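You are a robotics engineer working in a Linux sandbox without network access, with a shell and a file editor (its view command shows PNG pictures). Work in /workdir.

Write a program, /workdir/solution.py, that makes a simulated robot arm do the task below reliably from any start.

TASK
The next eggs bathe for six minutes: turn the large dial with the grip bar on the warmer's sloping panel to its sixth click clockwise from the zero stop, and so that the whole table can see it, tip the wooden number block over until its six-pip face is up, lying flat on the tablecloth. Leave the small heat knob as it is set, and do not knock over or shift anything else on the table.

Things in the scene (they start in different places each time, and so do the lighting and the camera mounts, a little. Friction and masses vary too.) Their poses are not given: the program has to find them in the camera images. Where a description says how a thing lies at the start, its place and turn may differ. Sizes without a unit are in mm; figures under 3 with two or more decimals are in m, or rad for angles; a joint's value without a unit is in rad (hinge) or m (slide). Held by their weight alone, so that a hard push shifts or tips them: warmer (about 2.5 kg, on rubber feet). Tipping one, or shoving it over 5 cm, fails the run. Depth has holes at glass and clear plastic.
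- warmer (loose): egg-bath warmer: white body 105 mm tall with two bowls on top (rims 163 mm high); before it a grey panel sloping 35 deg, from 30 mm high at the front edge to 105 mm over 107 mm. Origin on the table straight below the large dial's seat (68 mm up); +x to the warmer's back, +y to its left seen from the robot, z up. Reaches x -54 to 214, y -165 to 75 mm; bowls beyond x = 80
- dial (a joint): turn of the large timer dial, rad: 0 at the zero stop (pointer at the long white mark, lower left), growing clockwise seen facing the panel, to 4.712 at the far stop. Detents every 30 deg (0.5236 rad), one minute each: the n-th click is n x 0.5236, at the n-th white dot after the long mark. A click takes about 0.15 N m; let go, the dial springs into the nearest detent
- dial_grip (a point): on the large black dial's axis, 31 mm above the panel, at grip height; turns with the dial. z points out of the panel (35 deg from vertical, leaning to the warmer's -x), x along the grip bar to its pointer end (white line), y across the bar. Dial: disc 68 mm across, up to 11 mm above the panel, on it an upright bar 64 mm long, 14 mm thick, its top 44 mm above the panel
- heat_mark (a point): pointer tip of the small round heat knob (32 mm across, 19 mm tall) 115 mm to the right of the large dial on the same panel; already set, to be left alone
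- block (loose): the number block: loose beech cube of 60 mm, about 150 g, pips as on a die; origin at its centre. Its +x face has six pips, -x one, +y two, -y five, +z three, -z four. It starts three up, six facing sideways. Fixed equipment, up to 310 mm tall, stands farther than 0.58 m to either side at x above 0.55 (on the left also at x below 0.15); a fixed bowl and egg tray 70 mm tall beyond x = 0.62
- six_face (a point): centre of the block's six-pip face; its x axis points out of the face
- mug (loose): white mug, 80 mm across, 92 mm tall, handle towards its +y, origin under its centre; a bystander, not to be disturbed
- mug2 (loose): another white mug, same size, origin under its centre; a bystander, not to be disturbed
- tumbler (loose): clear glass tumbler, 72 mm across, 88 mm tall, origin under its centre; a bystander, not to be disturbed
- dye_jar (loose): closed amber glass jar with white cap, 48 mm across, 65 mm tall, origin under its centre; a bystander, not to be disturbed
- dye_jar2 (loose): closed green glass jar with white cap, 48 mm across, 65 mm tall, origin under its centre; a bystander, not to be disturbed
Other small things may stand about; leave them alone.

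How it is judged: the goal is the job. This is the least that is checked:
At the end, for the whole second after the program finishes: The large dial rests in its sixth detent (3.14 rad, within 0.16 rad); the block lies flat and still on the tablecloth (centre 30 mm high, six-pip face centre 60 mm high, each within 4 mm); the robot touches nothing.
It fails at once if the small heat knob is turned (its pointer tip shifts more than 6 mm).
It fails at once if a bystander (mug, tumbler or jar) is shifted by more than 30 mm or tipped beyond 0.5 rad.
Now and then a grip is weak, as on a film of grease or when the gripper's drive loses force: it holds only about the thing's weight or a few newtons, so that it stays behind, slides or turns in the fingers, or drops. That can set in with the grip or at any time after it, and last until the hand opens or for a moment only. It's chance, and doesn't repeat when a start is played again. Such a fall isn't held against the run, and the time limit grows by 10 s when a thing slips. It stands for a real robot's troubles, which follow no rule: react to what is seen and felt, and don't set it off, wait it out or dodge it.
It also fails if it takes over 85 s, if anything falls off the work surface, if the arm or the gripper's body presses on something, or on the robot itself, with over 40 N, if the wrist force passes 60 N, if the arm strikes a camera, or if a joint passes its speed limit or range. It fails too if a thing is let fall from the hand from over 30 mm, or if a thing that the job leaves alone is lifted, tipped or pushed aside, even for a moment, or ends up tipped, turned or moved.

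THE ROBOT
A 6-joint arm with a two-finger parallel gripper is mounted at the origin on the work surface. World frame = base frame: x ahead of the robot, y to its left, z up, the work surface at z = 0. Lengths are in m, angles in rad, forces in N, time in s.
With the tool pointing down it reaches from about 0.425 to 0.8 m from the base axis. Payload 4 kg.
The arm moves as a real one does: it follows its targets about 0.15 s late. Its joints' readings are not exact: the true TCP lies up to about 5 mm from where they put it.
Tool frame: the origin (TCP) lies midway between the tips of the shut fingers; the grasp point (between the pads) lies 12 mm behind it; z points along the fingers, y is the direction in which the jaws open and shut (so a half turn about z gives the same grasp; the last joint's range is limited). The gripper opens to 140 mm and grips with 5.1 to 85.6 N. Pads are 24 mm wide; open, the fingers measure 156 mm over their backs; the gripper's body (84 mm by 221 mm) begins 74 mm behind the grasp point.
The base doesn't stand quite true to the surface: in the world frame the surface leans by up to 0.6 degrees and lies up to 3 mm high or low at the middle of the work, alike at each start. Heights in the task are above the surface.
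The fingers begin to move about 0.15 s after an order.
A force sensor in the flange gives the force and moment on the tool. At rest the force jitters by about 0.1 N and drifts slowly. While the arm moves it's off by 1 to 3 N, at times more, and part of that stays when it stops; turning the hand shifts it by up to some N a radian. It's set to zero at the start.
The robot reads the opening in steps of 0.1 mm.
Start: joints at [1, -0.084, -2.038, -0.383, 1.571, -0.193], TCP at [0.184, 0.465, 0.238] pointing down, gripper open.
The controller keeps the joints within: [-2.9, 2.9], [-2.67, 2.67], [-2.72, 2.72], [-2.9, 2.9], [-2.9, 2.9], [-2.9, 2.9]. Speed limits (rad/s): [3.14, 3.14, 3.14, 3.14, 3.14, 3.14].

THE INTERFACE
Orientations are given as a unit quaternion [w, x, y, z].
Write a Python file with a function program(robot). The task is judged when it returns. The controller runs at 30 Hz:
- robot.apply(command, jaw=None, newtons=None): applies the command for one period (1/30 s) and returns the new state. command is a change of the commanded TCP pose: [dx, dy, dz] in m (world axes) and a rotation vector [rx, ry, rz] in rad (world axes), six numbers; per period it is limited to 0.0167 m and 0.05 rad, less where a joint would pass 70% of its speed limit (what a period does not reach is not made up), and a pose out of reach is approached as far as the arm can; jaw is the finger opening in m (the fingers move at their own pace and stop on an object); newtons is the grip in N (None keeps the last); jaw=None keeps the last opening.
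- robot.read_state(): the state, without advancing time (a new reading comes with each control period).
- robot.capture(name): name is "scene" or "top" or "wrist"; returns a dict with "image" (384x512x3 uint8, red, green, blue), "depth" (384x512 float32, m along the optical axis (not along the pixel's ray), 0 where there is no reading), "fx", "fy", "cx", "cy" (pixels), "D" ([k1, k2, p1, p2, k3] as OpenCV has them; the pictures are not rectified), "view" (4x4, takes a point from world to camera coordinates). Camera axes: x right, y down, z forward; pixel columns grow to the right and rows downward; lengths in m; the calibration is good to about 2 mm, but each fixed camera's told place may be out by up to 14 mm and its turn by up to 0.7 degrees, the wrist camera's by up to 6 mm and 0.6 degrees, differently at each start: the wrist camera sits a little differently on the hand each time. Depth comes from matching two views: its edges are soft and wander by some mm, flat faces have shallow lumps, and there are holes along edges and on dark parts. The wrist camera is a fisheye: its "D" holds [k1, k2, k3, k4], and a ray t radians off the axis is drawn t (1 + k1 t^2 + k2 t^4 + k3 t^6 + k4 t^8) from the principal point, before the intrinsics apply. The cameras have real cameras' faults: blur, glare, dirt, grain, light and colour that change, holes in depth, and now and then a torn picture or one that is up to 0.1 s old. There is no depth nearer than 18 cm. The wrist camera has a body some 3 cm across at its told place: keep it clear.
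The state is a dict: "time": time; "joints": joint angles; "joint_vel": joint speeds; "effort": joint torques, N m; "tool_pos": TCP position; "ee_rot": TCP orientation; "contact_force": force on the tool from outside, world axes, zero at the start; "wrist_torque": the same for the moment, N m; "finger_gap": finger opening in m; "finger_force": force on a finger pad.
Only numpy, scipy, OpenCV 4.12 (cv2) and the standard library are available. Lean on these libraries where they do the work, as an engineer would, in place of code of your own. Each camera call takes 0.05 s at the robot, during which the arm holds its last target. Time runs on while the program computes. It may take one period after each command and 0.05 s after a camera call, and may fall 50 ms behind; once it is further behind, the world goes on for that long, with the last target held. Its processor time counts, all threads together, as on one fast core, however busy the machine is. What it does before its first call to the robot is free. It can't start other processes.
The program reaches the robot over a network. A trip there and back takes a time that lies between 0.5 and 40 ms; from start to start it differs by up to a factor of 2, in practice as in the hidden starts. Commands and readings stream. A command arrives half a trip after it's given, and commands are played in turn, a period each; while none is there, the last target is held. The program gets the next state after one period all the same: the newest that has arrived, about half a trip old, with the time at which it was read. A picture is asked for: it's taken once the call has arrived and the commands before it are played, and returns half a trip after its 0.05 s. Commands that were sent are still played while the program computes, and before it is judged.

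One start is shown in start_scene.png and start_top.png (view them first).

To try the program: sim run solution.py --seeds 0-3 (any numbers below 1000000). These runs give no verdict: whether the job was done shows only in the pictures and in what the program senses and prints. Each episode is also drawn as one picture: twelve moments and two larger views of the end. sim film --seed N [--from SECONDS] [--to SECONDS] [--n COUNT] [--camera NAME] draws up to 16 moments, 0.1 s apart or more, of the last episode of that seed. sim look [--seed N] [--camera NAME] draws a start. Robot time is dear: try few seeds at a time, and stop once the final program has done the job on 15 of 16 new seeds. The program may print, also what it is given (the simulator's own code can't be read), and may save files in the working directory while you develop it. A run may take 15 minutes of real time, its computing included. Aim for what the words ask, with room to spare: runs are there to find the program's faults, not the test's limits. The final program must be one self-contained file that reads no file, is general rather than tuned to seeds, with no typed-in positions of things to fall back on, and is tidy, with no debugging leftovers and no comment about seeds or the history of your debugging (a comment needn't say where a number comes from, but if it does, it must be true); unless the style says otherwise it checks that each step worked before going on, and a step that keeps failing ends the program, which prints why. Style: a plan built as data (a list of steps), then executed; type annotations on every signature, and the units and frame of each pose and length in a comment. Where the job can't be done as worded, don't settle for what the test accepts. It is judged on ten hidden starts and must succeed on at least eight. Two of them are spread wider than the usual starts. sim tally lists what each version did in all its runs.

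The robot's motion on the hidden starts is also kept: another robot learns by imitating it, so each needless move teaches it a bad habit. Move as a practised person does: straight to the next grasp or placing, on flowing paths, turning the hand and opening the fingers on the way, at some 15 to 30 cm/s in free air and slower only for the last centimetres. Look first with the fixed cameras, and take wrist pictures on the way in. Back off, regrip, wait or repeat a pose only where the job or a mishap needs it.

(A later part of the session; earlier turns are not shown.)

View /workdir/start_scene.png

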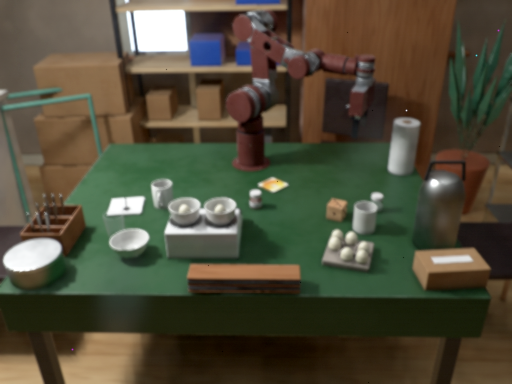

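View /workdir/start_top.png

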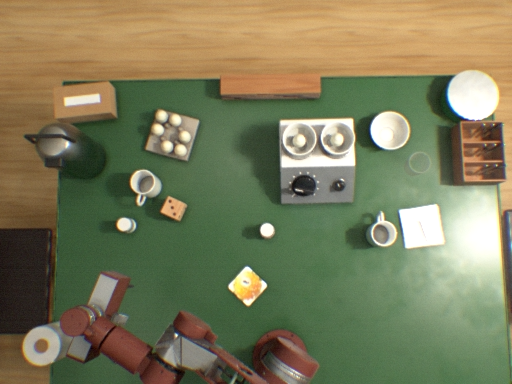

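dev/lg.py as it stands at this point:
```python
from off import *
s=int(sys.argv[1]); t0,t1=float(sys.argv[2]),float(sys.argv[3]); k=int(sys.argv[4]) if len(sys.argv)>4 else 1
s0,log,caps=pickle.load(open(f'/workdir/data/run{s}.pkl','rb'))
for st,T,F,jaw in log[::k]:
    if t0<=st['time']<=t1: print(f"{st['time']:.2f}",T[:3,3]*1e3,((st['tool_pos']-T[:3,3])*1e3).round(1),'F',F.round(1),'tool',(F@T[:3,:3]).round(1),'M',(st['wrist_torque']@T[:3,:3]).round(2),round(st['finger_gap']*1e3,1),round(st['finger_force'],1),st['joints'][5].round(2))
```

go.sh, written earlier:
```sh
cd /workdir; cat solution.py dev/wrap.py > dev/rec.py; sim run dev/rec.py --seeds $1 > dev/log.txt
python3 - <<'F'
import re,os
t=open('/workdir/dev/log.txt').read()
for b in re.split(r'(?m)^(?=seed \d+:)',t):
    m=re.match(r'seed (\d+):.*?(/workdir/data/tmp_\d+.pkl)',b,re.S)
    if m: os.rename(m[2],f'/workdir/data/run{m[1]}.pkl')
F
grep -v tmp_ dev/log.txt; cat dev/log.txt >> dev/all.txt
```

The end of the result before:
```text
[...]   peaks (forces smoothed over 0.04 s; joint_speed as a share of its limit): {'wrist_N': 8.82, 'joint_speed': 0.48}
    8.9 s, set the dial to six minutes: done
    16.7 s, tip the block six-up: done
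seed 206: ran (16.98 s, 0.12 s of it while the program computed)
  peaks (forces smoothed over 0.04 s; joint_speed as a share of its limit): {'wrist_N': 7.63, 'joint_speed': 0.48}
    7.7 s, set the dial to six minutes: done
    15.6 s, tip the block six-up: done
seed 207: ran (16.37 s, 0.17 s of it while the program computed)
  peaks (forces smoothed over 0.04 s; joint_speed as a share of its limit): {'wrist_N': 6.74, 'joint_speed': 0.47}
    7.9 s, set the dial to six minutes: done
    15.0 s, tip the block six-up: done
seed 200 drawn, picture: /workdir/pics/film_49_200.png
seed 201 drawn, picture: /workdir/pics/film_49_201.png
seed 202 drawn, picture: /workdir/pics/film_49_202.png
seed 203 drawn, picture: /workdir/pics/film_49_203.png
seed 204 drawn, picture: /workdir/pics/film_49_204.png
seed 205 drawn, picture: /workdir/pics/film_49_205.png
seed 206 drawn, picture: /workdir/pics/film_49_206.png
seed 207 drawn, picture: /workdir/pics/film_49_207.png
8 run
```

```bash
cd /workdir; sim film --seed 202 --from 11.6 --to 14.6 --n 16 --camera wrist; sim film --seed 202 --from 11.6 --to 14.6 --n 12 --camera top; ls -t pics | head -3
```

View /workdir/pics/film_49_202.png

```text
picture: /workdir/pics/part_0_202.png
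picture: /workdir/pics/part_1_202.png
part_1_202.png
part_0_202.png
film_49_207.png
```

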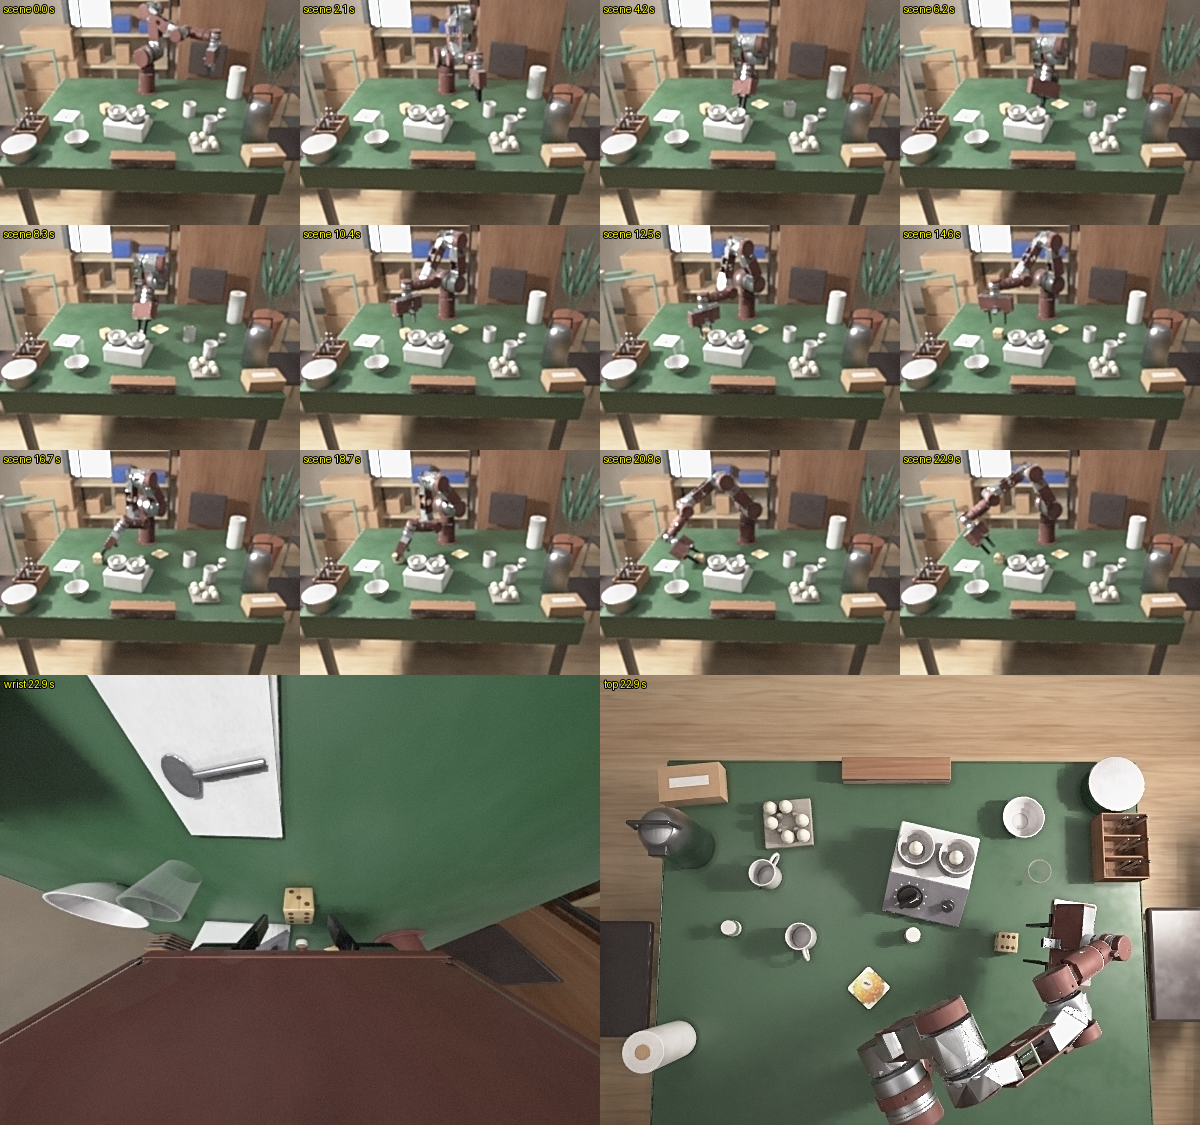

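View /workdir/pics/part_0_202.png

View /workdir/pics/part_1_202.png

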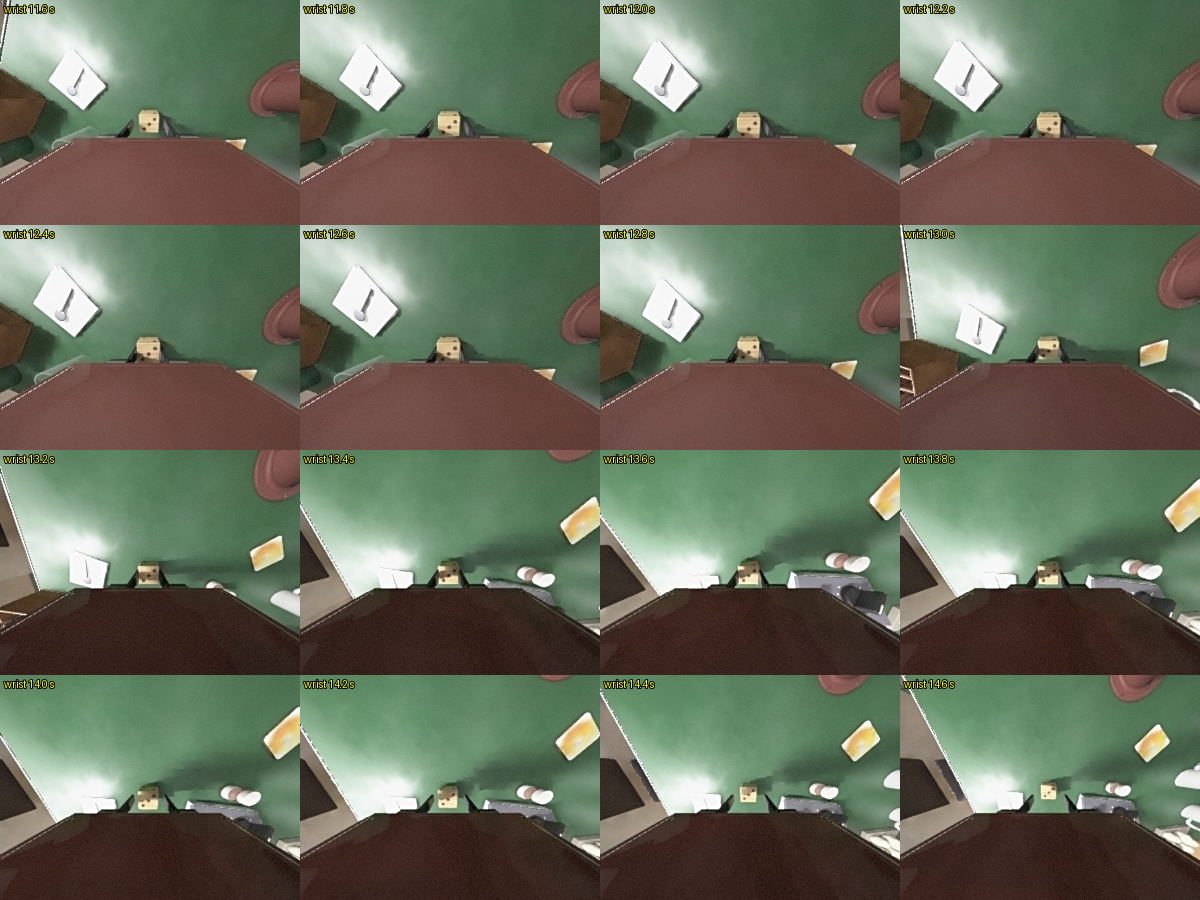

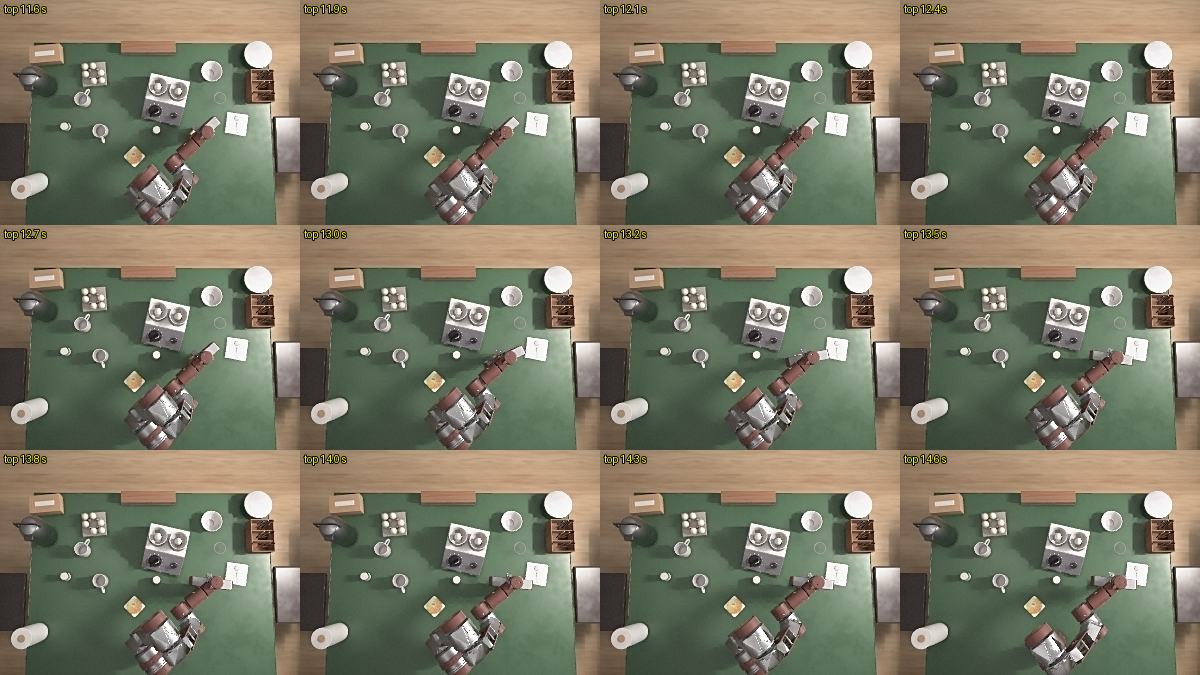

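```bash
cd /workdir; cp dev/wrap0.py dev/wrap.py; bash dev/go.sh 202 | grep -v "too little\|calibrate\|printed\|drawn"; python3 dev/lg.py 202 12.3 14.3 2
```

```text
seed 202: ran (23.27 s, 0.46 s of it while the program computed)
  peaks (forces smoothed over 0.04 s; joint_speed as a share of its limit): {'wrist_N': 11.68, 'joint_speed': 0.48}
        0.0 2 read_dial [ 0.5148 -0.025   0.0744] n [-0.5592  0.1275  0.8192] click -0.01
        0.0 2 find_block [ 0.3759 -0.276   0.0369] yaw 42 3:0.96 6:0.45 6:0.45
    0.0 s, survey the table: done
        0.0 3 plan_dial tilt [35. 35.] q6 [-2.37  0.77] to [ 0.503  -0.0223]
        3.1 4 read_dial [ 0.5098 -0.0209  0.0728] n [-0.5597  0.1204  0.8199] click 0.02
        find_block MISHAP the block is not in sight
        3.1 5 plan_dial tilt [35. 35.] q6 [-2.37  0.76] to [ 0.4981 -0.0183]
        8.8 6 read_dial [ 0.5091 -0.0201  0.0721] n [-0.5565  0.1253  0.8214] click 6.00
    8.8 s, set the dial to six minutes: done
        8.8 6 plan_block tilt [0. 0.] q6 [1.57 2.53] to [ 0.371  -0.3319]
        10.7 7 find_block [ 0.3712 -0.2725  0.0341] yaw 42 3:0.93 6:0.45 6:0.45 2:0.90
        10.7 7 plan_block tilt [0. 0.] q6 [1.57 2.53] to [ 0.3712 -0.3325]
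        15.2 8 find_block [ 0.3723 -0.3335  0.034 ] yaw 72 3:0.95 6:0.45 6:0.45 2:0.92
    15.2 s, tip the block six-up: the six is not up
        15.2 8 plan_block tilt [45. 45.] q6 [1.2  0.55] to [ 0.3749 -0.3254]
        17.2 9 find_block [ 0.3711 -0.3317  0.0323] yaw 72 3:0.95 6:0.45 6:0.45 6:0.90
        17.2 9 plan_block tilt [45. 45.] q6 [1.2  0.55] to [ 0.3737 -0.3236]
        21.9 10 find_block [ 0.3712 -0.3299  0.0339] yaw 72 6:0.96 3:0.95 6:0.45 6:0.45
    21.9 s, tip the block six-up: done
1 run
12.32 [ 371.195 -272.48    22.112] [ 0.3 -0.2  0.5] F [-0.1  0.   0.1] tool [ 0.1  0.1 -0.1] M [ 0.01  0.04 -0.05] 63.6 0.0 1.57
12.38 [ 371.195 -272.48    22.112] [ 0.3 -0.2  0.5] F [ 0.3 -0.4 -0.1] tool [ 0.1 -0.5  0.1] M [-0.11  0.04 -0.05] 59.9 20.0 1.57
12.45 [ 371.199 -272.484   22.304] [ 0.3 -0.2  0.3] F [-0.1 -0.   1. ] tool [ 0.1  0.1 -1. ] M [ 0.03  0.06 -0.05] 59.9 20.0 1.57
12.52 [ 371.217 -272.504   23.498] [ 0.2 -0.1 -0.9] F [ 0.3 -0.2  1.2] tool [-0.1 -0.3 -1.2] M [ 0.09  0.04 -0.06] 59.9 20.0 1.57
12.58 [ 371.248 -272.685   26.418] [-0.4  0.6 -3.7] F [ 0.5 -0.5  0. ] tool [-0.  -0.7 -0. ] M [ 0.05  0.05 -0.05] 59.9 20.0 1.57
12.65 [ 371.263 -273.607   30.72 ] [-1.   2.2 -6.6] F [ 0.4  0.2 -2.3] tool [-0.4 -0.1  2.3] M [-0.03  0.04 -0.06] 59.9 20.0 1.57
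12.72 [ 371.256 -275.876   35.237] [-0.9  3.6 -7.4] F [ 1.   0.4 -2.1] tool [-1.  -0.3  2.1] M [ 0.02  0.02 -0.06] 59.9 20.0 1.58
12.78 [ 371.246 -279.524   39.079] [-0.7  5.5 -6.9] F [-0.5  1.1 -1.6] tool [-0.3  1.2  1.6] M [-0.   -0.01 -0.05] 59.9 20.0 1.61
12.85 [ 371.241 -283.951   42.232] [-0.5  6.8 -5.9] F [ 0.   0.1 -2. ] tool [-0.1  0.1  2. ] M [ 0.02  0.   -0.07] 59.9 20.0 1.66
12.92 [ 371.235 -288.529   44.844] [-0.4  7.5 -4.9] F [-0.6 -0.3 -1.9] tool [ 0.6 -0.   1.9] M [ 0.03  0.02 -0.05] 59.9 20.0 1.72
12.98 [ 371.23  -293.107   46.841] [-0.4  7.8 -4. ] F [-0.9  0.7 -1.5] tool [0.6 1.  1.5] M [ 0.03  0.02 -0.05] 59.9 20.0 1.79
13.05 [ 371.227 -297.687   48.108] [-0.4  8.  -3. ] F [ 0.  -0.2 -1.6] tool [ 0.1 -0.2  1.6] M [ 0.04  0.03 -0.05] 59.9 20.0 1.86
13.12 [ 371.225 -302.269   48.575] [-0.4  8.  -1.8] F [-0.2 -0.3 -1. ] tool [ 0.3 -0.2  1. ] M [ 0.04  0.01 -0.04] 59.9 20.0 1.93
13.18 [ 371.226 -306.854   48.211] [-0.5  8.  -0.3] F [ 0.2  0.8 -1.8] tool [-0.3  0.8  1.8] M [ 0.02  0.05 -0.04] 59.9 20.0 2.0
13.25 [ 371.229 -311.442   47.038] [-0.2  7.7  1.5] F [ 0.3  0.6 -1.5] tool [-0.3  0.6  1.5] M [ 0.08  0.   -0.04] 59.9 20.0 2.08
13.32 [ 371.232 -316.031   45.123] [-0.2  7.7  2.7] F [-0.2 -0.9 -1.7] tool [ 0.2 -0.9  1.7] M [ 0.05  0.   -0.05] 59.9 20.0 2.15
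13.38 [ 371.237 -320.62    42.577] [-0.3  7.9  3.6] F [ 0.3  0.4 -1.6] tool [-0.3  0.5  1.6] M [ 0.05 -0.01 -0.04] 59.9 20.0 2.22
13.45 [ 371.238 -325.084   39.56 ] [-0.6  8.1  4.1] F [ 0.9 -0.  -1.1] tool [-0.9  0.1  1.1] M [ 0.03  0.02 -0.04] 59.9 20.0 2.3
13.52 [ 371.232 -328.849   36.303] [-0.6  7.4  4.7] F [ 0.2 -0.3 -2.1] tool [-0.2 -0.3  2.1] M [ 0.06 -0.   -0.03] 59.9 20.0 2.37
13.58 [ 371.224 -331.279   33.05 ] [-0.7  5.8  4.9] F [ 0.7 -0.1 -1.4] tool [-0.7  0.2  1.4] M [ 0.08 -0.02 -0.02] 59.9 20.0 2.43
13.65 [ 371.219 -332.306   30.022] [-0.8  3.9  4.7] F [ 0.4  0.3 -2.1] tool [-0.3  0.4  2.1] M [ 0.09 -0.03 -0.04] 59.9 20.0 2.48
13.72 [ 371.215 -332.502   27.439] [-0.8  2.4  4.1] F [ 0.5  0.2 -1.4] tool [-0.4  0.3  1.4] M [ 0.07 -0.01 -0.01] 59.9 20.0 2.5
13.78 [ 371.215 -332.506   25.402] [-0.9  1.7  3.3] F [ 0.3  0.1 -1.4] tool [-0.2  0.1  1.4] M [ 0.06  0.01 -0.03] 59.9 20.0 2.52
13.85 [ 371.22  -332.512   23.823] [-0.7  1.2  2.7] F [ 0.3 -0.4 -1.2] tool [-0.4 -0.3  1.2] M [ 0.05  0.   -0.03] 59.9 20.0 2.53
13.92 [ 371.226 -332.521   22.459] [-0.5  0.9  2.3] F [ 0.7  0.3 -1.2] tool [-0.5  0.5  1.2] M [ 0.05  0.   -0.03] 59.9 20.0 2.53
13.98 [ 371.23  -332.526   21.126] [-0.3  0.6  2.2] F [ 0.3 -0.2 -1.4] tool [-0.3 -0.1  1.4] M [ 0.04  0.   -0.03] 59.9 20.0 2.53
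14.05 [ 371.229 -332.525   19.792] [ 0.2 -0.1  2.8] F [ 0.3 -0.1 -1.1] tool [-0.3 -0.1  1.1] M [ 0.08  0.17 -0.03] 59.9 20.0 2.53
14.12 [ 371.225 -332.519   18.458] [ 1.1 -1.3  4.1] F [-0.4  1.2  7.6] tool [ 0.7  1.  -7.6] M [-0.45  0.72 -0.04] 59.9 20.0 2.53
14.18 [ 371.894 -333.159   22.577] [ 1.  -1.1 -0. ] F [-1.   1.2 12.5] tool [  1.3   0.8 -12.5] M [-0.34  0.42 -0.05] 59.9 20.0 2.53
14.25 [ 371.894 -333.159   22.577] [ 0.8 -0.9  0. ] F [ 0.8 -1.   5.7] tool [-1.1 -0.7 -5.7] M [ 0.05 -0.04 -0.03] 59.9 20.0 2.53
```

```bash
cd /workdir; sim run solution.py --seeds 208-215 | tee dev/final2.txt | grep -v "printed\|survey the table: done\|drawn"; python3 - <<'E'
import re,cv2,numpy as np
fs=re.findall(r'picture: (\S+)',open('dev/final1.txt').read()+open('dev/final2.txt').read())
ims=[]
for f in fs:
    im=cv2.imread(f)[675+70:675+330,600+70:600+550]; im=cv2.resize(im,None,fx=1.35,fy=1.35,interpolation=cv2.INTER_CUBIC); cv2.putText(im,f[-7:-4],(5,25),0,.8,(0,255,255),2); ims.append(im)
ims+=[ims[0]*0]*2
for k,n in enumerate('ab'): cv2.imwrite(f'dev/{n}.png',np.vstack([np.hstack(ims[9*k+i*3:9*k+i*3+3]) for i in range(3)]))
E
```

View /workdir/dev/a.png

View /workdir/dev/b.png

```text
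seed 208: ran (18.7 s, 0.23 s of it while the program computed)
  peaks (forces smoothed over 0.04 s; joint_speed as a share of its limit): {'wrist_N': 12.39, 'joint_speed': 0.48}
    9.2 s, set the dial to six minutes: done
    17.3 s, tip the block six-up: done
seed 209: ran (16.95 s, 0.14 s of it while the program computed)
  peaks (forces smoothed over 0.04 s; joint_speed as a share of its limit): {'wrist_N': 6.54, 'joint_speed': 0.48}
    7.8 s, set the dial to six minutes: done
    15.6 s, tip the block six-up: done
seed 210: ran (21.77 s, 0.21 s of it while the program computed)
  peaks (forces smoothed over 0.04 s; joint_speed as a share of its limit): {'wrist_N': 17.73, 'joint_speed': 0.48}
    12.3 s, set the dial to six minutes: done
    20.4 s, tip the block six-up: done
seed 211: ran (16.95 s, 0.18 s of it while the program computed)
  peaks (forces smoothed over 0.04 s; joint_speed as a share of its limit): {'wrist_N': 7.62, 'joint_speed': 0.49}
    8.0 s, set the dial to six minutes: done
    15.6 s, tip the block six-up: done
seed 212: ran (30.51 s, 1.05 s of it while the program computed)
  peaks (forces smoothed over 0.04 s; joint_speed as a share of its limit): {'wrist_N': 8.05, 'joint_speed': 0.48}
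    8.6 s, set the dial to six minutes: done
    15.7 s, tip the block six-up: no viewpoint leads on to a grasp
    21.9 s, tip the block six-up: the six is not up
    29.1 s, tip the block six-up: done
seed 213: ran (16.81 s, 0.18 s of it while the program computed)
  peaks (forces smoothed over 0.04 s; joint_speed as a share of its limit): {'wrist_N': 7.41, 'joint_speed': 0.48}
    8.1 s, set the dial to six minutes: done
    15.4 s, tip the block six-up: done
seed 214: ran (22.33 s, 0.47 s of it while the program computed)
  peaks (forces smoothed over 0.04 s; joint_speed as a share of its limit): {'wrist_N': 14.91, 'joint_speed': 0.48}
    8.0 s, set the dial to six minutes: done
    14.3 s, tip the block six-up: the six is not up
    21.0 s, tip the block six-up: done
seed 215: ran (17.73 s, 0.21 s of it while the program computed)
  peaks (forces smoothed over 0.04 s; joint_speed as a share of its limit): {'wrist_N': 7.44, 'joint_speed': 0.48}
    9.3 s, set the dial to six minutes: done
    16.4 s, tip the block six-up: done
8 run
```

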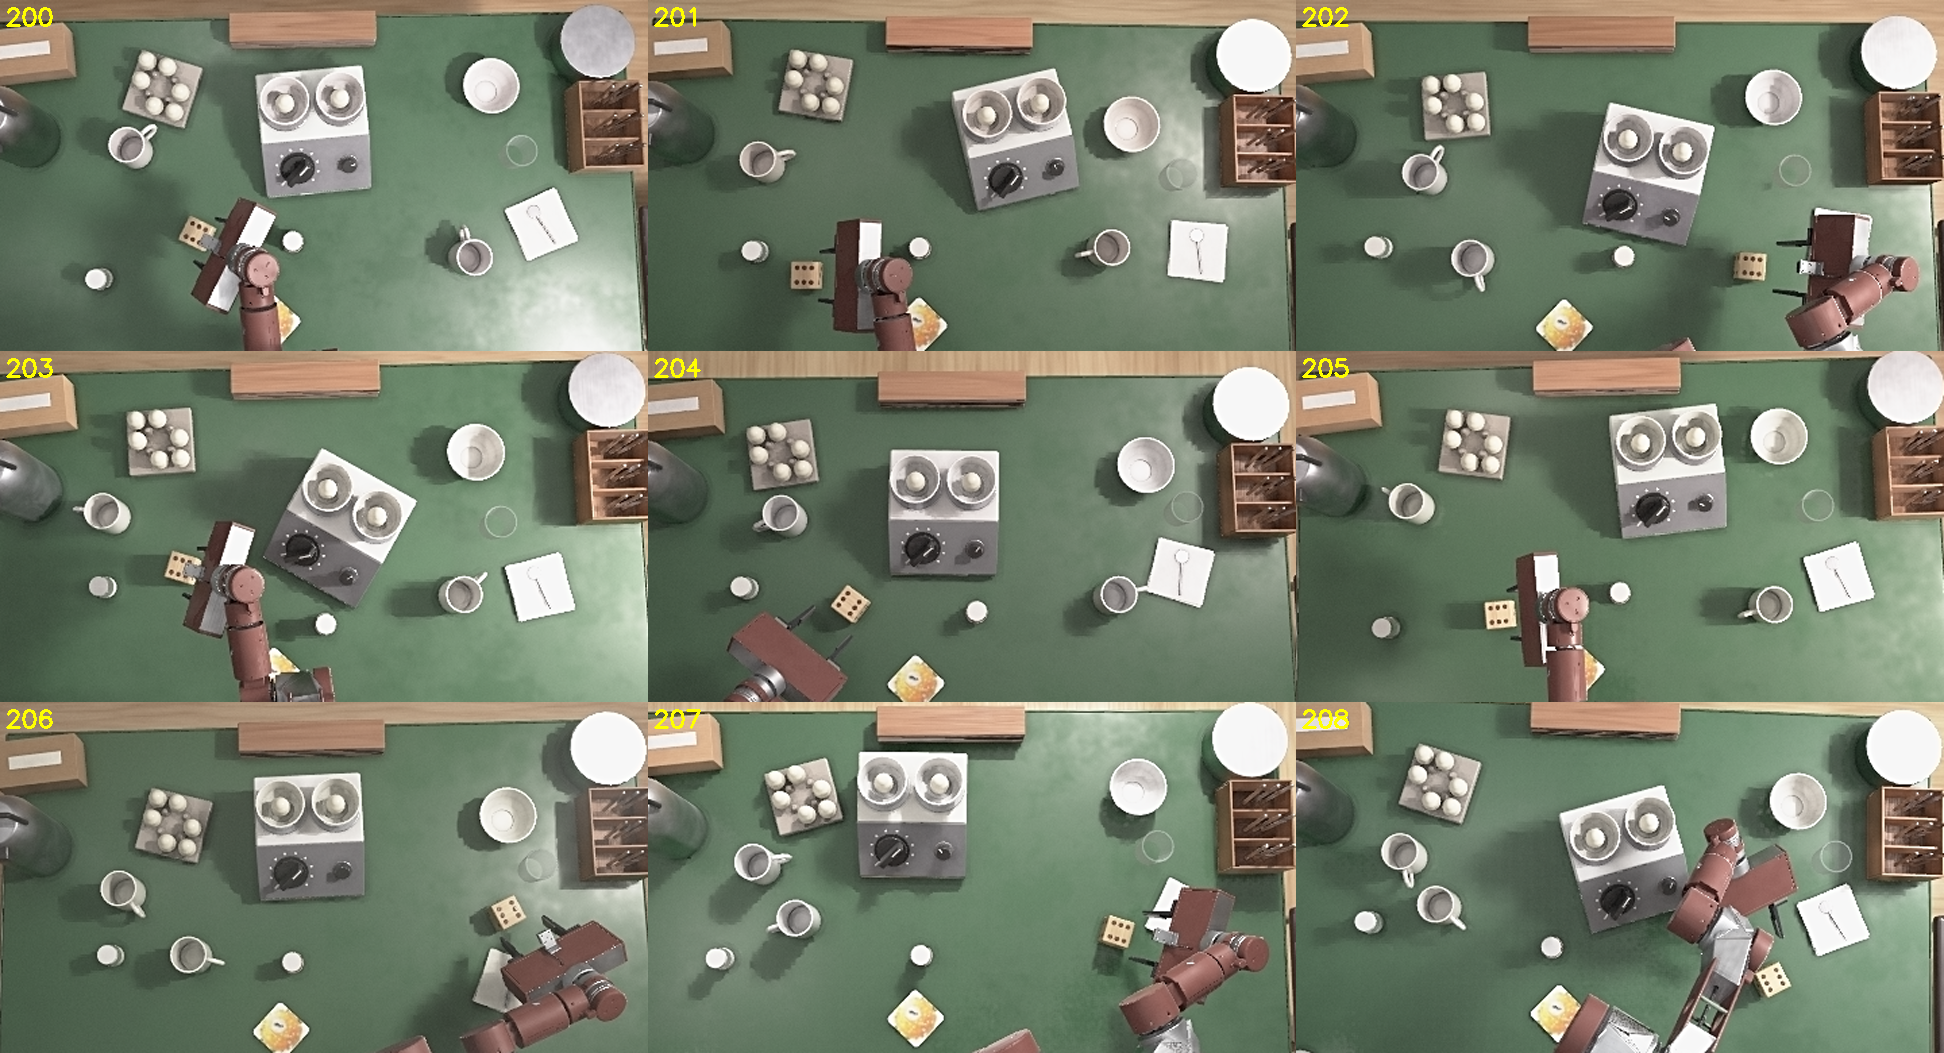

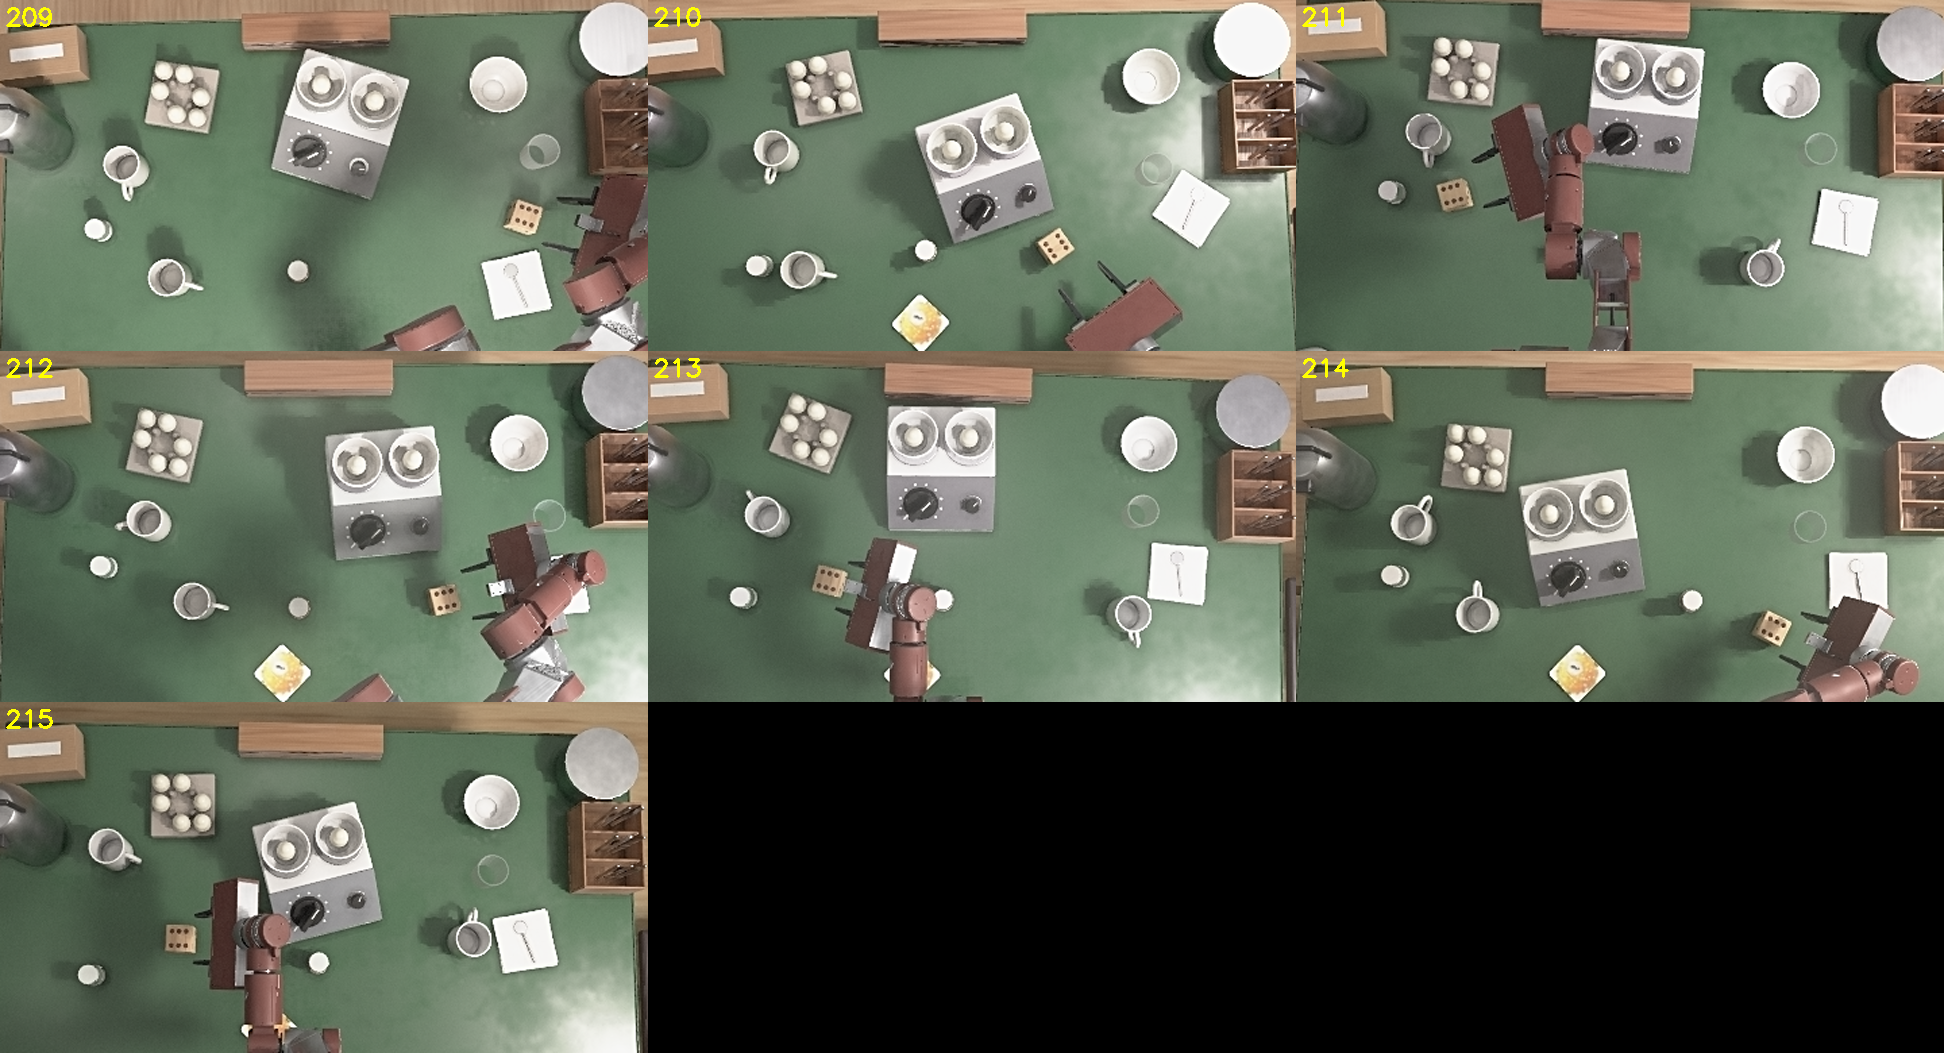

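```bash
cd /workdir; cp solution.py dev/v1.py; bash dev/go.sh 210,212 | grep -v "too little\|calibrate\|printed\|drawn"; python3 dev/lg.py 210 2.5 12.3 6
```

```text
seed 210: ran (21.92 s, 0.17 s of it while the program computed)
  peaks (forces smoothed over 0.04 s; joint_speed as a share of its limit): {'wrist_N': 18.03, 'joint_speed': 0.48}
        0.0 2 read_dial [ 0.4848 -0.0581  0.0643] n [-0.5434 -0.1837  0.8192] click 0.00
        0.0 2 find_block [ 0.3953 -0.2309  0.0285] yaw 24 3:0.95 6:0.45 6:0.45
    0.0 s, survey the table: done
        0.0 3 plan_dial tilt [35. 43.] q6 [0.23 2.8 ] to [ 0.4725 -0.0583]
        3.1 4 read_dial [ 0.4872 -0.0296  0.074 ] n [-0.5516 -0.1912  0.8119] click 0.02
        3.1 5 find_block [ 0.3998 -0.2041  0.0343] yaw 24 3:0.97 6:0.45 6:0.45 5:0.91
        3.1 5 plan_dial tilt [35. 44.] q6 [-2.84 -0.27] to [ 0.4748 -0.0299]
        6.2 6 read_dial [ 0.4863 -0.0298  0.0731] n [-0.535  -0.1889  0.8235] click 0.05
        6.2 6 plan_dial tilt [34. 43.] q6 [-2.84 -0.27] to [ 0.4742 -0.0301]
        12.5 7 read_dial [ 0.4868 -0.0315  0.0738] n [-0.5526 -0.1795  0.8139] click 5.99
    12.5 s, set the dial to six minutes: done
        12.5 7 plan_block tilt [10. 80.] q6 [-2.62 -2.71] to [ 0.3951 -0.2041]
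        15.0 8 find_block [ 0.398  -0.204   0.0347] yaw 24 3:0.93 6:0.45 6:0.45 6:0.89
        15.0 8 plan_block tilt [10. 80.] q6 [-2.62 -2.71] to [ 0.3953 -0.2058]
        20.6 9 find_block [ 0.3996 -0.2048  0.0342] yaw 33 6:0.97 3:0.95 6:0.45 6:0.45
    20.6 s, tip the block six-up: done
seed 212: ran (26.33 s, 0.65 s of it while the program computed)
  peaks (forces smoothed over 0.04 s; joint_speed as a share of its limit): {'wrist_N': 11.18, 'joint_speed': 0.49}
        0.0 2 read_dial [ 0.5536 -0.0926  0.0694] n [-0.5717 -0.0462  0.8192] click 1.03
        0.0 2 find_block [ 0.3994 -0.2647  0.0315] yaw 30 3:0.95 6:0.45 6:0.45
    0.0 s, survey the table: done
        0.0 3 plan_dial tilt [35. 35.] q6 [-2.31  0.29] to [ 0.5416 -0.0936]
        3.5 4 read_dial [ 0.5515 -0.0899  0.0722] n [-0.5737 -0.0462  0.8177] click 0.99
        find_block MISHAP the block is not in sight
        3.5 5 plan_dial tilt [35. 35.] q6 [-2.33  0.3 ] to [ 0.5394 -0.0909]
        8.6 6 read_dial [ 0.5509 -0.0876  0.0719] n [-0.5652 -0.0607  0.8228] click 6.03
        8.6 7 find_block [ 0.3994 -0.2641  0.0345] yaw 33 3:0.95 6:0.45 6:0.45 5:0.93
    8.6 s, set the dial to six minutes: done
        8.6 7 plan_block tilt [25. 65.] q6 [-2.84 -2.83] to [ 0.3992 -0.2513]
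        11.6 8 find_block [ 0.3982 -0.2636  0.0348] yaw 33 3:0.96 6:0.45 6:0.45 6:0.94
        11.6 8 plan_block tilt [0. 0.] q6 [-1.36 -1.01] to [ 0.3982 -0.2636]
        13.7 9 find_block [ 0.3985 -0.2641  0.0346] yaw 33 3:0.94 6:0.45 6:0.45 5:0.92
        13.7 9 plan_block tilt [0. 0.] q6 [-1.36 -1.01] to [ 0.3985 -0.2641]
        17.7 10 find_block [ 0.3987 -0.2647  0.0347] yaw 12 3:0.96 6:0.45 6:0.45 5:0.93
    17.7 s, tip the block six-up: the six is not up
        17.7 10 plan_block tilt [35. 55.] q6 [0.69 0.24] to [ 0.3967 -0.2551]
        19.6 11 find_block [ 0.3983 -0.2621  0.0332] yaw 12 3:0.96 6:0.45 6:0.45
        19.6 11 plan_block tilt [35. 55.] q6 [0.69 0.24] to [ 0.3963 -0.2525]
        24.9 12 find_block [ 0.398  -0.26    0.0343] yaw 12 6:0.97 3:0.94 6:0.45 6:0.45
    24.9 s, tip the block six-up: done
2 run
2.55 [472.98   19.939 161.831] [-0.5 28.7  3.3] F [-0.1 -0.9 -0.8] tool [0.2 0.9 0.8] M [ 0.   -0.07 -0.04] 70.0 0.0 0.18
2.75 [467.508 -34.399 155.578] [ 3.  27.6  3.1] F [0.2 1.4 0.9] tool [-0.4 -1.3 -1. ] M [ 0.   -0.07 -0.04] 70.0 0.0 0.22
2.95 [462.698 -59.362 152.757] [1.2 9.7 0.9] F [-0.3 -1.1 -0.7] tool [0.2 1.  0.7] M [-0.13 -0.04 -0.05] 70.0 0.0 0.25
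3.32 [462.603 -59.786 152.728] [0.  0.8 0.1] F [0.1 0.6 0.2] tool [-0.2 -0.6 -0.2] M [-0.01 -0.1  -0.04] 70.0 0.0 0.26
3.52 [462.706 -58.973 156.353] [-0.8  0.  -3.6] F [0.8 0.1 0.1] tool [ 0.7 -0.5 -0.1] M [ 0.01 -0.13 -0.04] 70.0 0.0 0.23
3.72 [462.903 -56.796 165.774] [-0.9 -1.  -6. ] F [ 1.  -0.1 -0. ] tool [ 0.9 -0.2  0.1] M [ 0.01 -0.1  -0.05] 70.0 0.0 0.06
3.92 [463.085 -54.541 174.815] [-0.8 -1.1 -5.7] F [-0.9 -0.3 -1. ] tool [-1.   0.2  0.9] M [ 0.06 -0.07 -0.07] 70.0 0.0 -0.17
4.12 [463.254 -52.285 182.651] [-0.8 -1.1 -5.1] F [-0.3  0.6  0. ] tool [-0.2 -0.6 -0.1] M [ 0.08 -0.08 -0.05] 70.0 0.0 -0.4
4.32 [463.413 -50.028 188.851] [-0.8 -1.1 -4.3] F [0.2 0.3 0.3] tool [ 0.3 -0.1 -0.3] M [ 0.1  -0.04 -0.06] 70.0 0.0 -0.63
4.52 [463.562 -47.772 193.088] [-0.8 -1.1 -3.2] F [ 0.5 -0.9  0.1] tool [-0.2  1.   0. ] M [ 0.1  -0.01 -0.04] 70.0 0.0 -0.87
4.72 [463.703 -45.516 195.144] [-0.8 -1.1 -2.1] F [-0.8  0.3 -0.8] tool [-0.2 -0.9  0.7] M [ 0.13  0.02 -0.04] 70.0 0.0 -1.1
4.92 [463.838 -43.261 194.922] [-0.8 -1.1 -0.9] F [0.4 0.1 0.9] tool [ 0.2  0.4 -0.8] M [ 0.11  0.04 -0.03] 70.0 0.0 -1.34
5.12 [463.965 -41.007 192.461] [-0.3 -1.2  1.5] F [ 0.1 -0.4 -0.2] tool [-0.4  0.1  0.2] M [ 0.1   0.07 -0.01] 70.0 0.0 -1.57
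5.32 [464.084 -38.754 187.928] [-0.4 -1.2  2.5] F [1.2 0.1 0. ] tool [-0.   1.2  0.1] M [ 0.1   0.09 -0.01] 70.0 0.0 -1.8
5.52 [464.193 -36.5   181.603] [-0.3 -1.2  3.4] F [-0.3 -0.6  0.6] tool [-0.5 -0.5 -0.6] M [0.08 0.11 0.01] 70.0 0.0 -2.04
5.72 [464.29  -34.246 173.878] [-0.3 -1.2  4.2] F [ 0.3 -0.5  0.7] tool [-0.7 -0.  -0.6] M [0.05 0.13 0.04] 70.0 0.0 -2.27
5.92 [464.374 -31.993 165.225] [-0.2 -1.2  4.6] F [ 0.6 -0.3  0.5] tool [-0.7  0.2 -0.4] M [0.03 0.14 0.05] 70.0 0.0 -2.51
6.12 [464.397 -30.391 158.829] [-0.3 -0.8  2.7] F [-0.5  0.2  0.8] tool [ 0.4 -0.1 -0.8] M [-0.02  0.14  0.04] 70.0 0.0 -2.72
6.37 [464.423 -30.265 158.245] [-0.1 -0.1  0.3] F [-0.1  0.1  0.4] tool [ 0.1  0.  -0.4] M [-0.01  0.14  0.06] 70.0 0.0 -2.8
6.57 [468.996 -31.779 150.036] [-1.8  1.1  7. ] F [-0.5 -0.3  0.8] tool [ 0.2 -0.6 -0.8] M [-0.02  0.17  0.07] 53.2 0.0 -2.81
6.77 [474.339 -34.295 133.149] [-0.5  1.3  9.1] F [ 0.3 -0.3  0.7] tool [-0.5 -0.1 -0.6] M [0.04 0.2  0.07] 46.1 0.0 -2.81
6.97 [470.83  -34.663 124.261] [3.8 0.1 4.2] F [-0.4 -0.  -0.6] tool [ 0.5 -0.3  0.4] M [0.09 0.3  0.04] 46.1 0.0 -2.82
7.17 [462.081 -33.449 123.284] [ 6.4 -0.7  0.9] F [ 0.3  0.3 -0.3] tool [0.1 0.4 0.4] M [0.15 0.45 0.02] 46.1 0.0 -2.83
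7.37 [463.229 -34.362 114.568] [2.  0.3 6.5] F [-0.5  0.3  0.8] tool [ 0.2  0.2 -1. ] M [0.21 0.53 0.03] 46.1 0.0 -2.83
7.57 [470.419 -36.523 100.266] [-0.6  0.6  8.4] F [0.3 0.5 0.5] tool [-0.1  0.6 -0.3] M [0.26 0.57 0.01] 46.1 0.0 -2.83
7.77 [474.964 -37.674  90.803] [ 0.3 -0.1  3.1] F [0.  0.7 0.1] tool [ 0.3  0.6 -0.2] M [ 0.31  0.66 -0.02] 46.1 0.0 -2.84
7.97 [475.147 -37.716  90.34 ] [ 1.2 -0.1 -0.4] F [-0.2 -0.4 -0.7] tool [ 0.3 -0.5  0.5] M [0.3  0.67 0.  ] 46.1 0.0 -2.84
8.17 [475.147 -37.716  90.34 ] [ 0.9 -0.7  0.9] F [-0.3  0.2 -0.3] tool [ 0.5 -0.   0. ] M [0.55 0.55 0.04] 18.3 23.3 -2.84
8.37 [475.212 -37.874  90.207] [ 0.6 -0.5  0.9] F [ 4.3 -3.5 -0.8] tool [-4.3 -0.8  3.4] M [ 0.16 -0.54  0.02] 18.3 23.3 -2.83
8.57 [474.994 -37.994  89.879] [ 0.6 -0.7  0.8] F [-2.  -1.6  6.5] tool [-2.7 -0.7 -6.4] M [ 0.46 -0.03 -0.15] 18.3 24.2 -2.71
8.77 [474.004 -37.727  89.638] [ 0.6 -1.1  0.4] F [-2.1 -3.2  3.7] tool [-2.9 -2.2 -3.8] M [ 0.58 -0.36  0.04] 18.2 24.0 -2.5
8.97 [473.232 -37.399  89.286] [ 0.4 -1.1  0.3] F [ 1.5 -4.1 -0.3] tool [-4.2 -0.   1.1] M [ 0.11 -0.72 -0.17] 18.3 24.1 -2.28
9.17 [472.652 -36.931  89.012] [-0.4 -0.5  0. ] F [ 2.7 -2.8 -0.1] tool [-3.   2.3  0.9] M [-0.57 -0.79  0.02] 18.3 24.1 -2.08
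9.37 [472.436 -36.298  88.928] [-1.1 -0.6 -0.3] F [ 3.4 -4.2 -1.7] tool [-3.9  3.4  2.3] M [-0.77 -0.84 -0.15] 18.5 24.6 -1.88
9.57 [472.268 -35.615  88.979] [-1.7 -0.6 -0.7] F [ 1.  -4.  -0.1] tool [-3.4  2.4 -0.1] M [-0.73 -0.94 -0.01] 18.3 24.7 -1.7
9.77 [472.138 -34.804  89.153] [-2.2 -0.6 -1. ] F [-1.3 -2.9  2.5] tool [-2.2  0.7 -3.3] M [-0.44 -0.92 -0.17] 18.5 25.2 -1.52
9.97 [472.087 -33.986  89.528] [-2.6 -0.4 -1.5] F [-3.1 -3.9  2.7] tool [-3.7  0.5 -4.3] M [-0.43 -1.1  -0.03] 18.5 24.6 -1.34
10.17 [472.205 -33.281  89.995] [-3.  -0.2 -1.9] F [-4.5 -2.9  3.5] tool [-3.4 -0.6 -5.4] M [-0.03 -1.41 -0.15] 18.3 25.2 -1.17
10.37 [472.385 -32.669  90.524] [-3.2  0.3 -2. ] F [-3.9 -0.8 -0.9] tool [-4.  -0.5 -0.7] M [-0.79 -1.04 -0.35] 18.5 25.1 -0.99
10.57 [472.75  -32.219  90.992] [-3.4  0.7 -2.2] F [-8.6 -0.8  3.1] tool [-6.7 -2.2 -5.9] M [-0.22 -1.92 -0.01] 18.3 24.9 -0.8
10.77 [472.951 -31.937  91.573] [-3.2  1.3 -2.3] F [-10.3   0.7   4.4] tool [-8.1 -2.8 -7.2] M [-0.48 -2.14 -0.01] 18.2 25.2 -0.61
10.97 [473.02  -31.64   92.286] [-2.7  1.7 -2.5] F [-6.7  1.6  1.9] tool [-6.  -1.3 -3.6] M [-0.82 -1.42  0.03] 18.2 24.5 -0.4
11.17 [472.873 -31.505  92.454] [-2.5  1.9 -2.4] F [ 0.9  2.3 -3.2] tool [-1.1  0.1  3.9] M [-1.07 -0.52 -0.02] 18.2 24.0 -0.3
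11.37 [472.896 -31.479  92.416] [-2.   1.2 -1.9] F [-1.1  3.  -7.1] tool [-4.1  2.4  6.2] M [-1.53 -0.61 -0.01] 19.0 1.4 -0.28
11.57 [472.622 -31.86   92.919] [0.9 0.2 0.8] F [-0.5 -0.  -0.4] tool [-0.5  0.4  0.1] M [-0.8  -0.28 -0.05] 56.8 0.0 -0.28
11.77 [467.129 -38.671 102.61 ] [ 2.6  4.4 -7. ] F [ 0.6  0.1 -0.9] tool [0.3 0.4 1. ] M [-0.89 -0.29 -0.01] 69.9 0.0 -0.29
11.97 [458.856 -49.213 119.15 ] [ 3.8  6.  -9.5] F [-0.1  0.7 -0.3] tool [-0.4 -0.3  0.6] M [-0.85 -0.23 -0.02] 70.0 0.0 -0.31
12.17 [452.152 -60.957 138.41 ] [  3.1   6.7 -11. ] F [ 0.8  0.1 -0.1] tool [ 0.6 -0.2  0.4] M [-0.86 -0.18 -0.03] 70.0 0.0 -0.33
```

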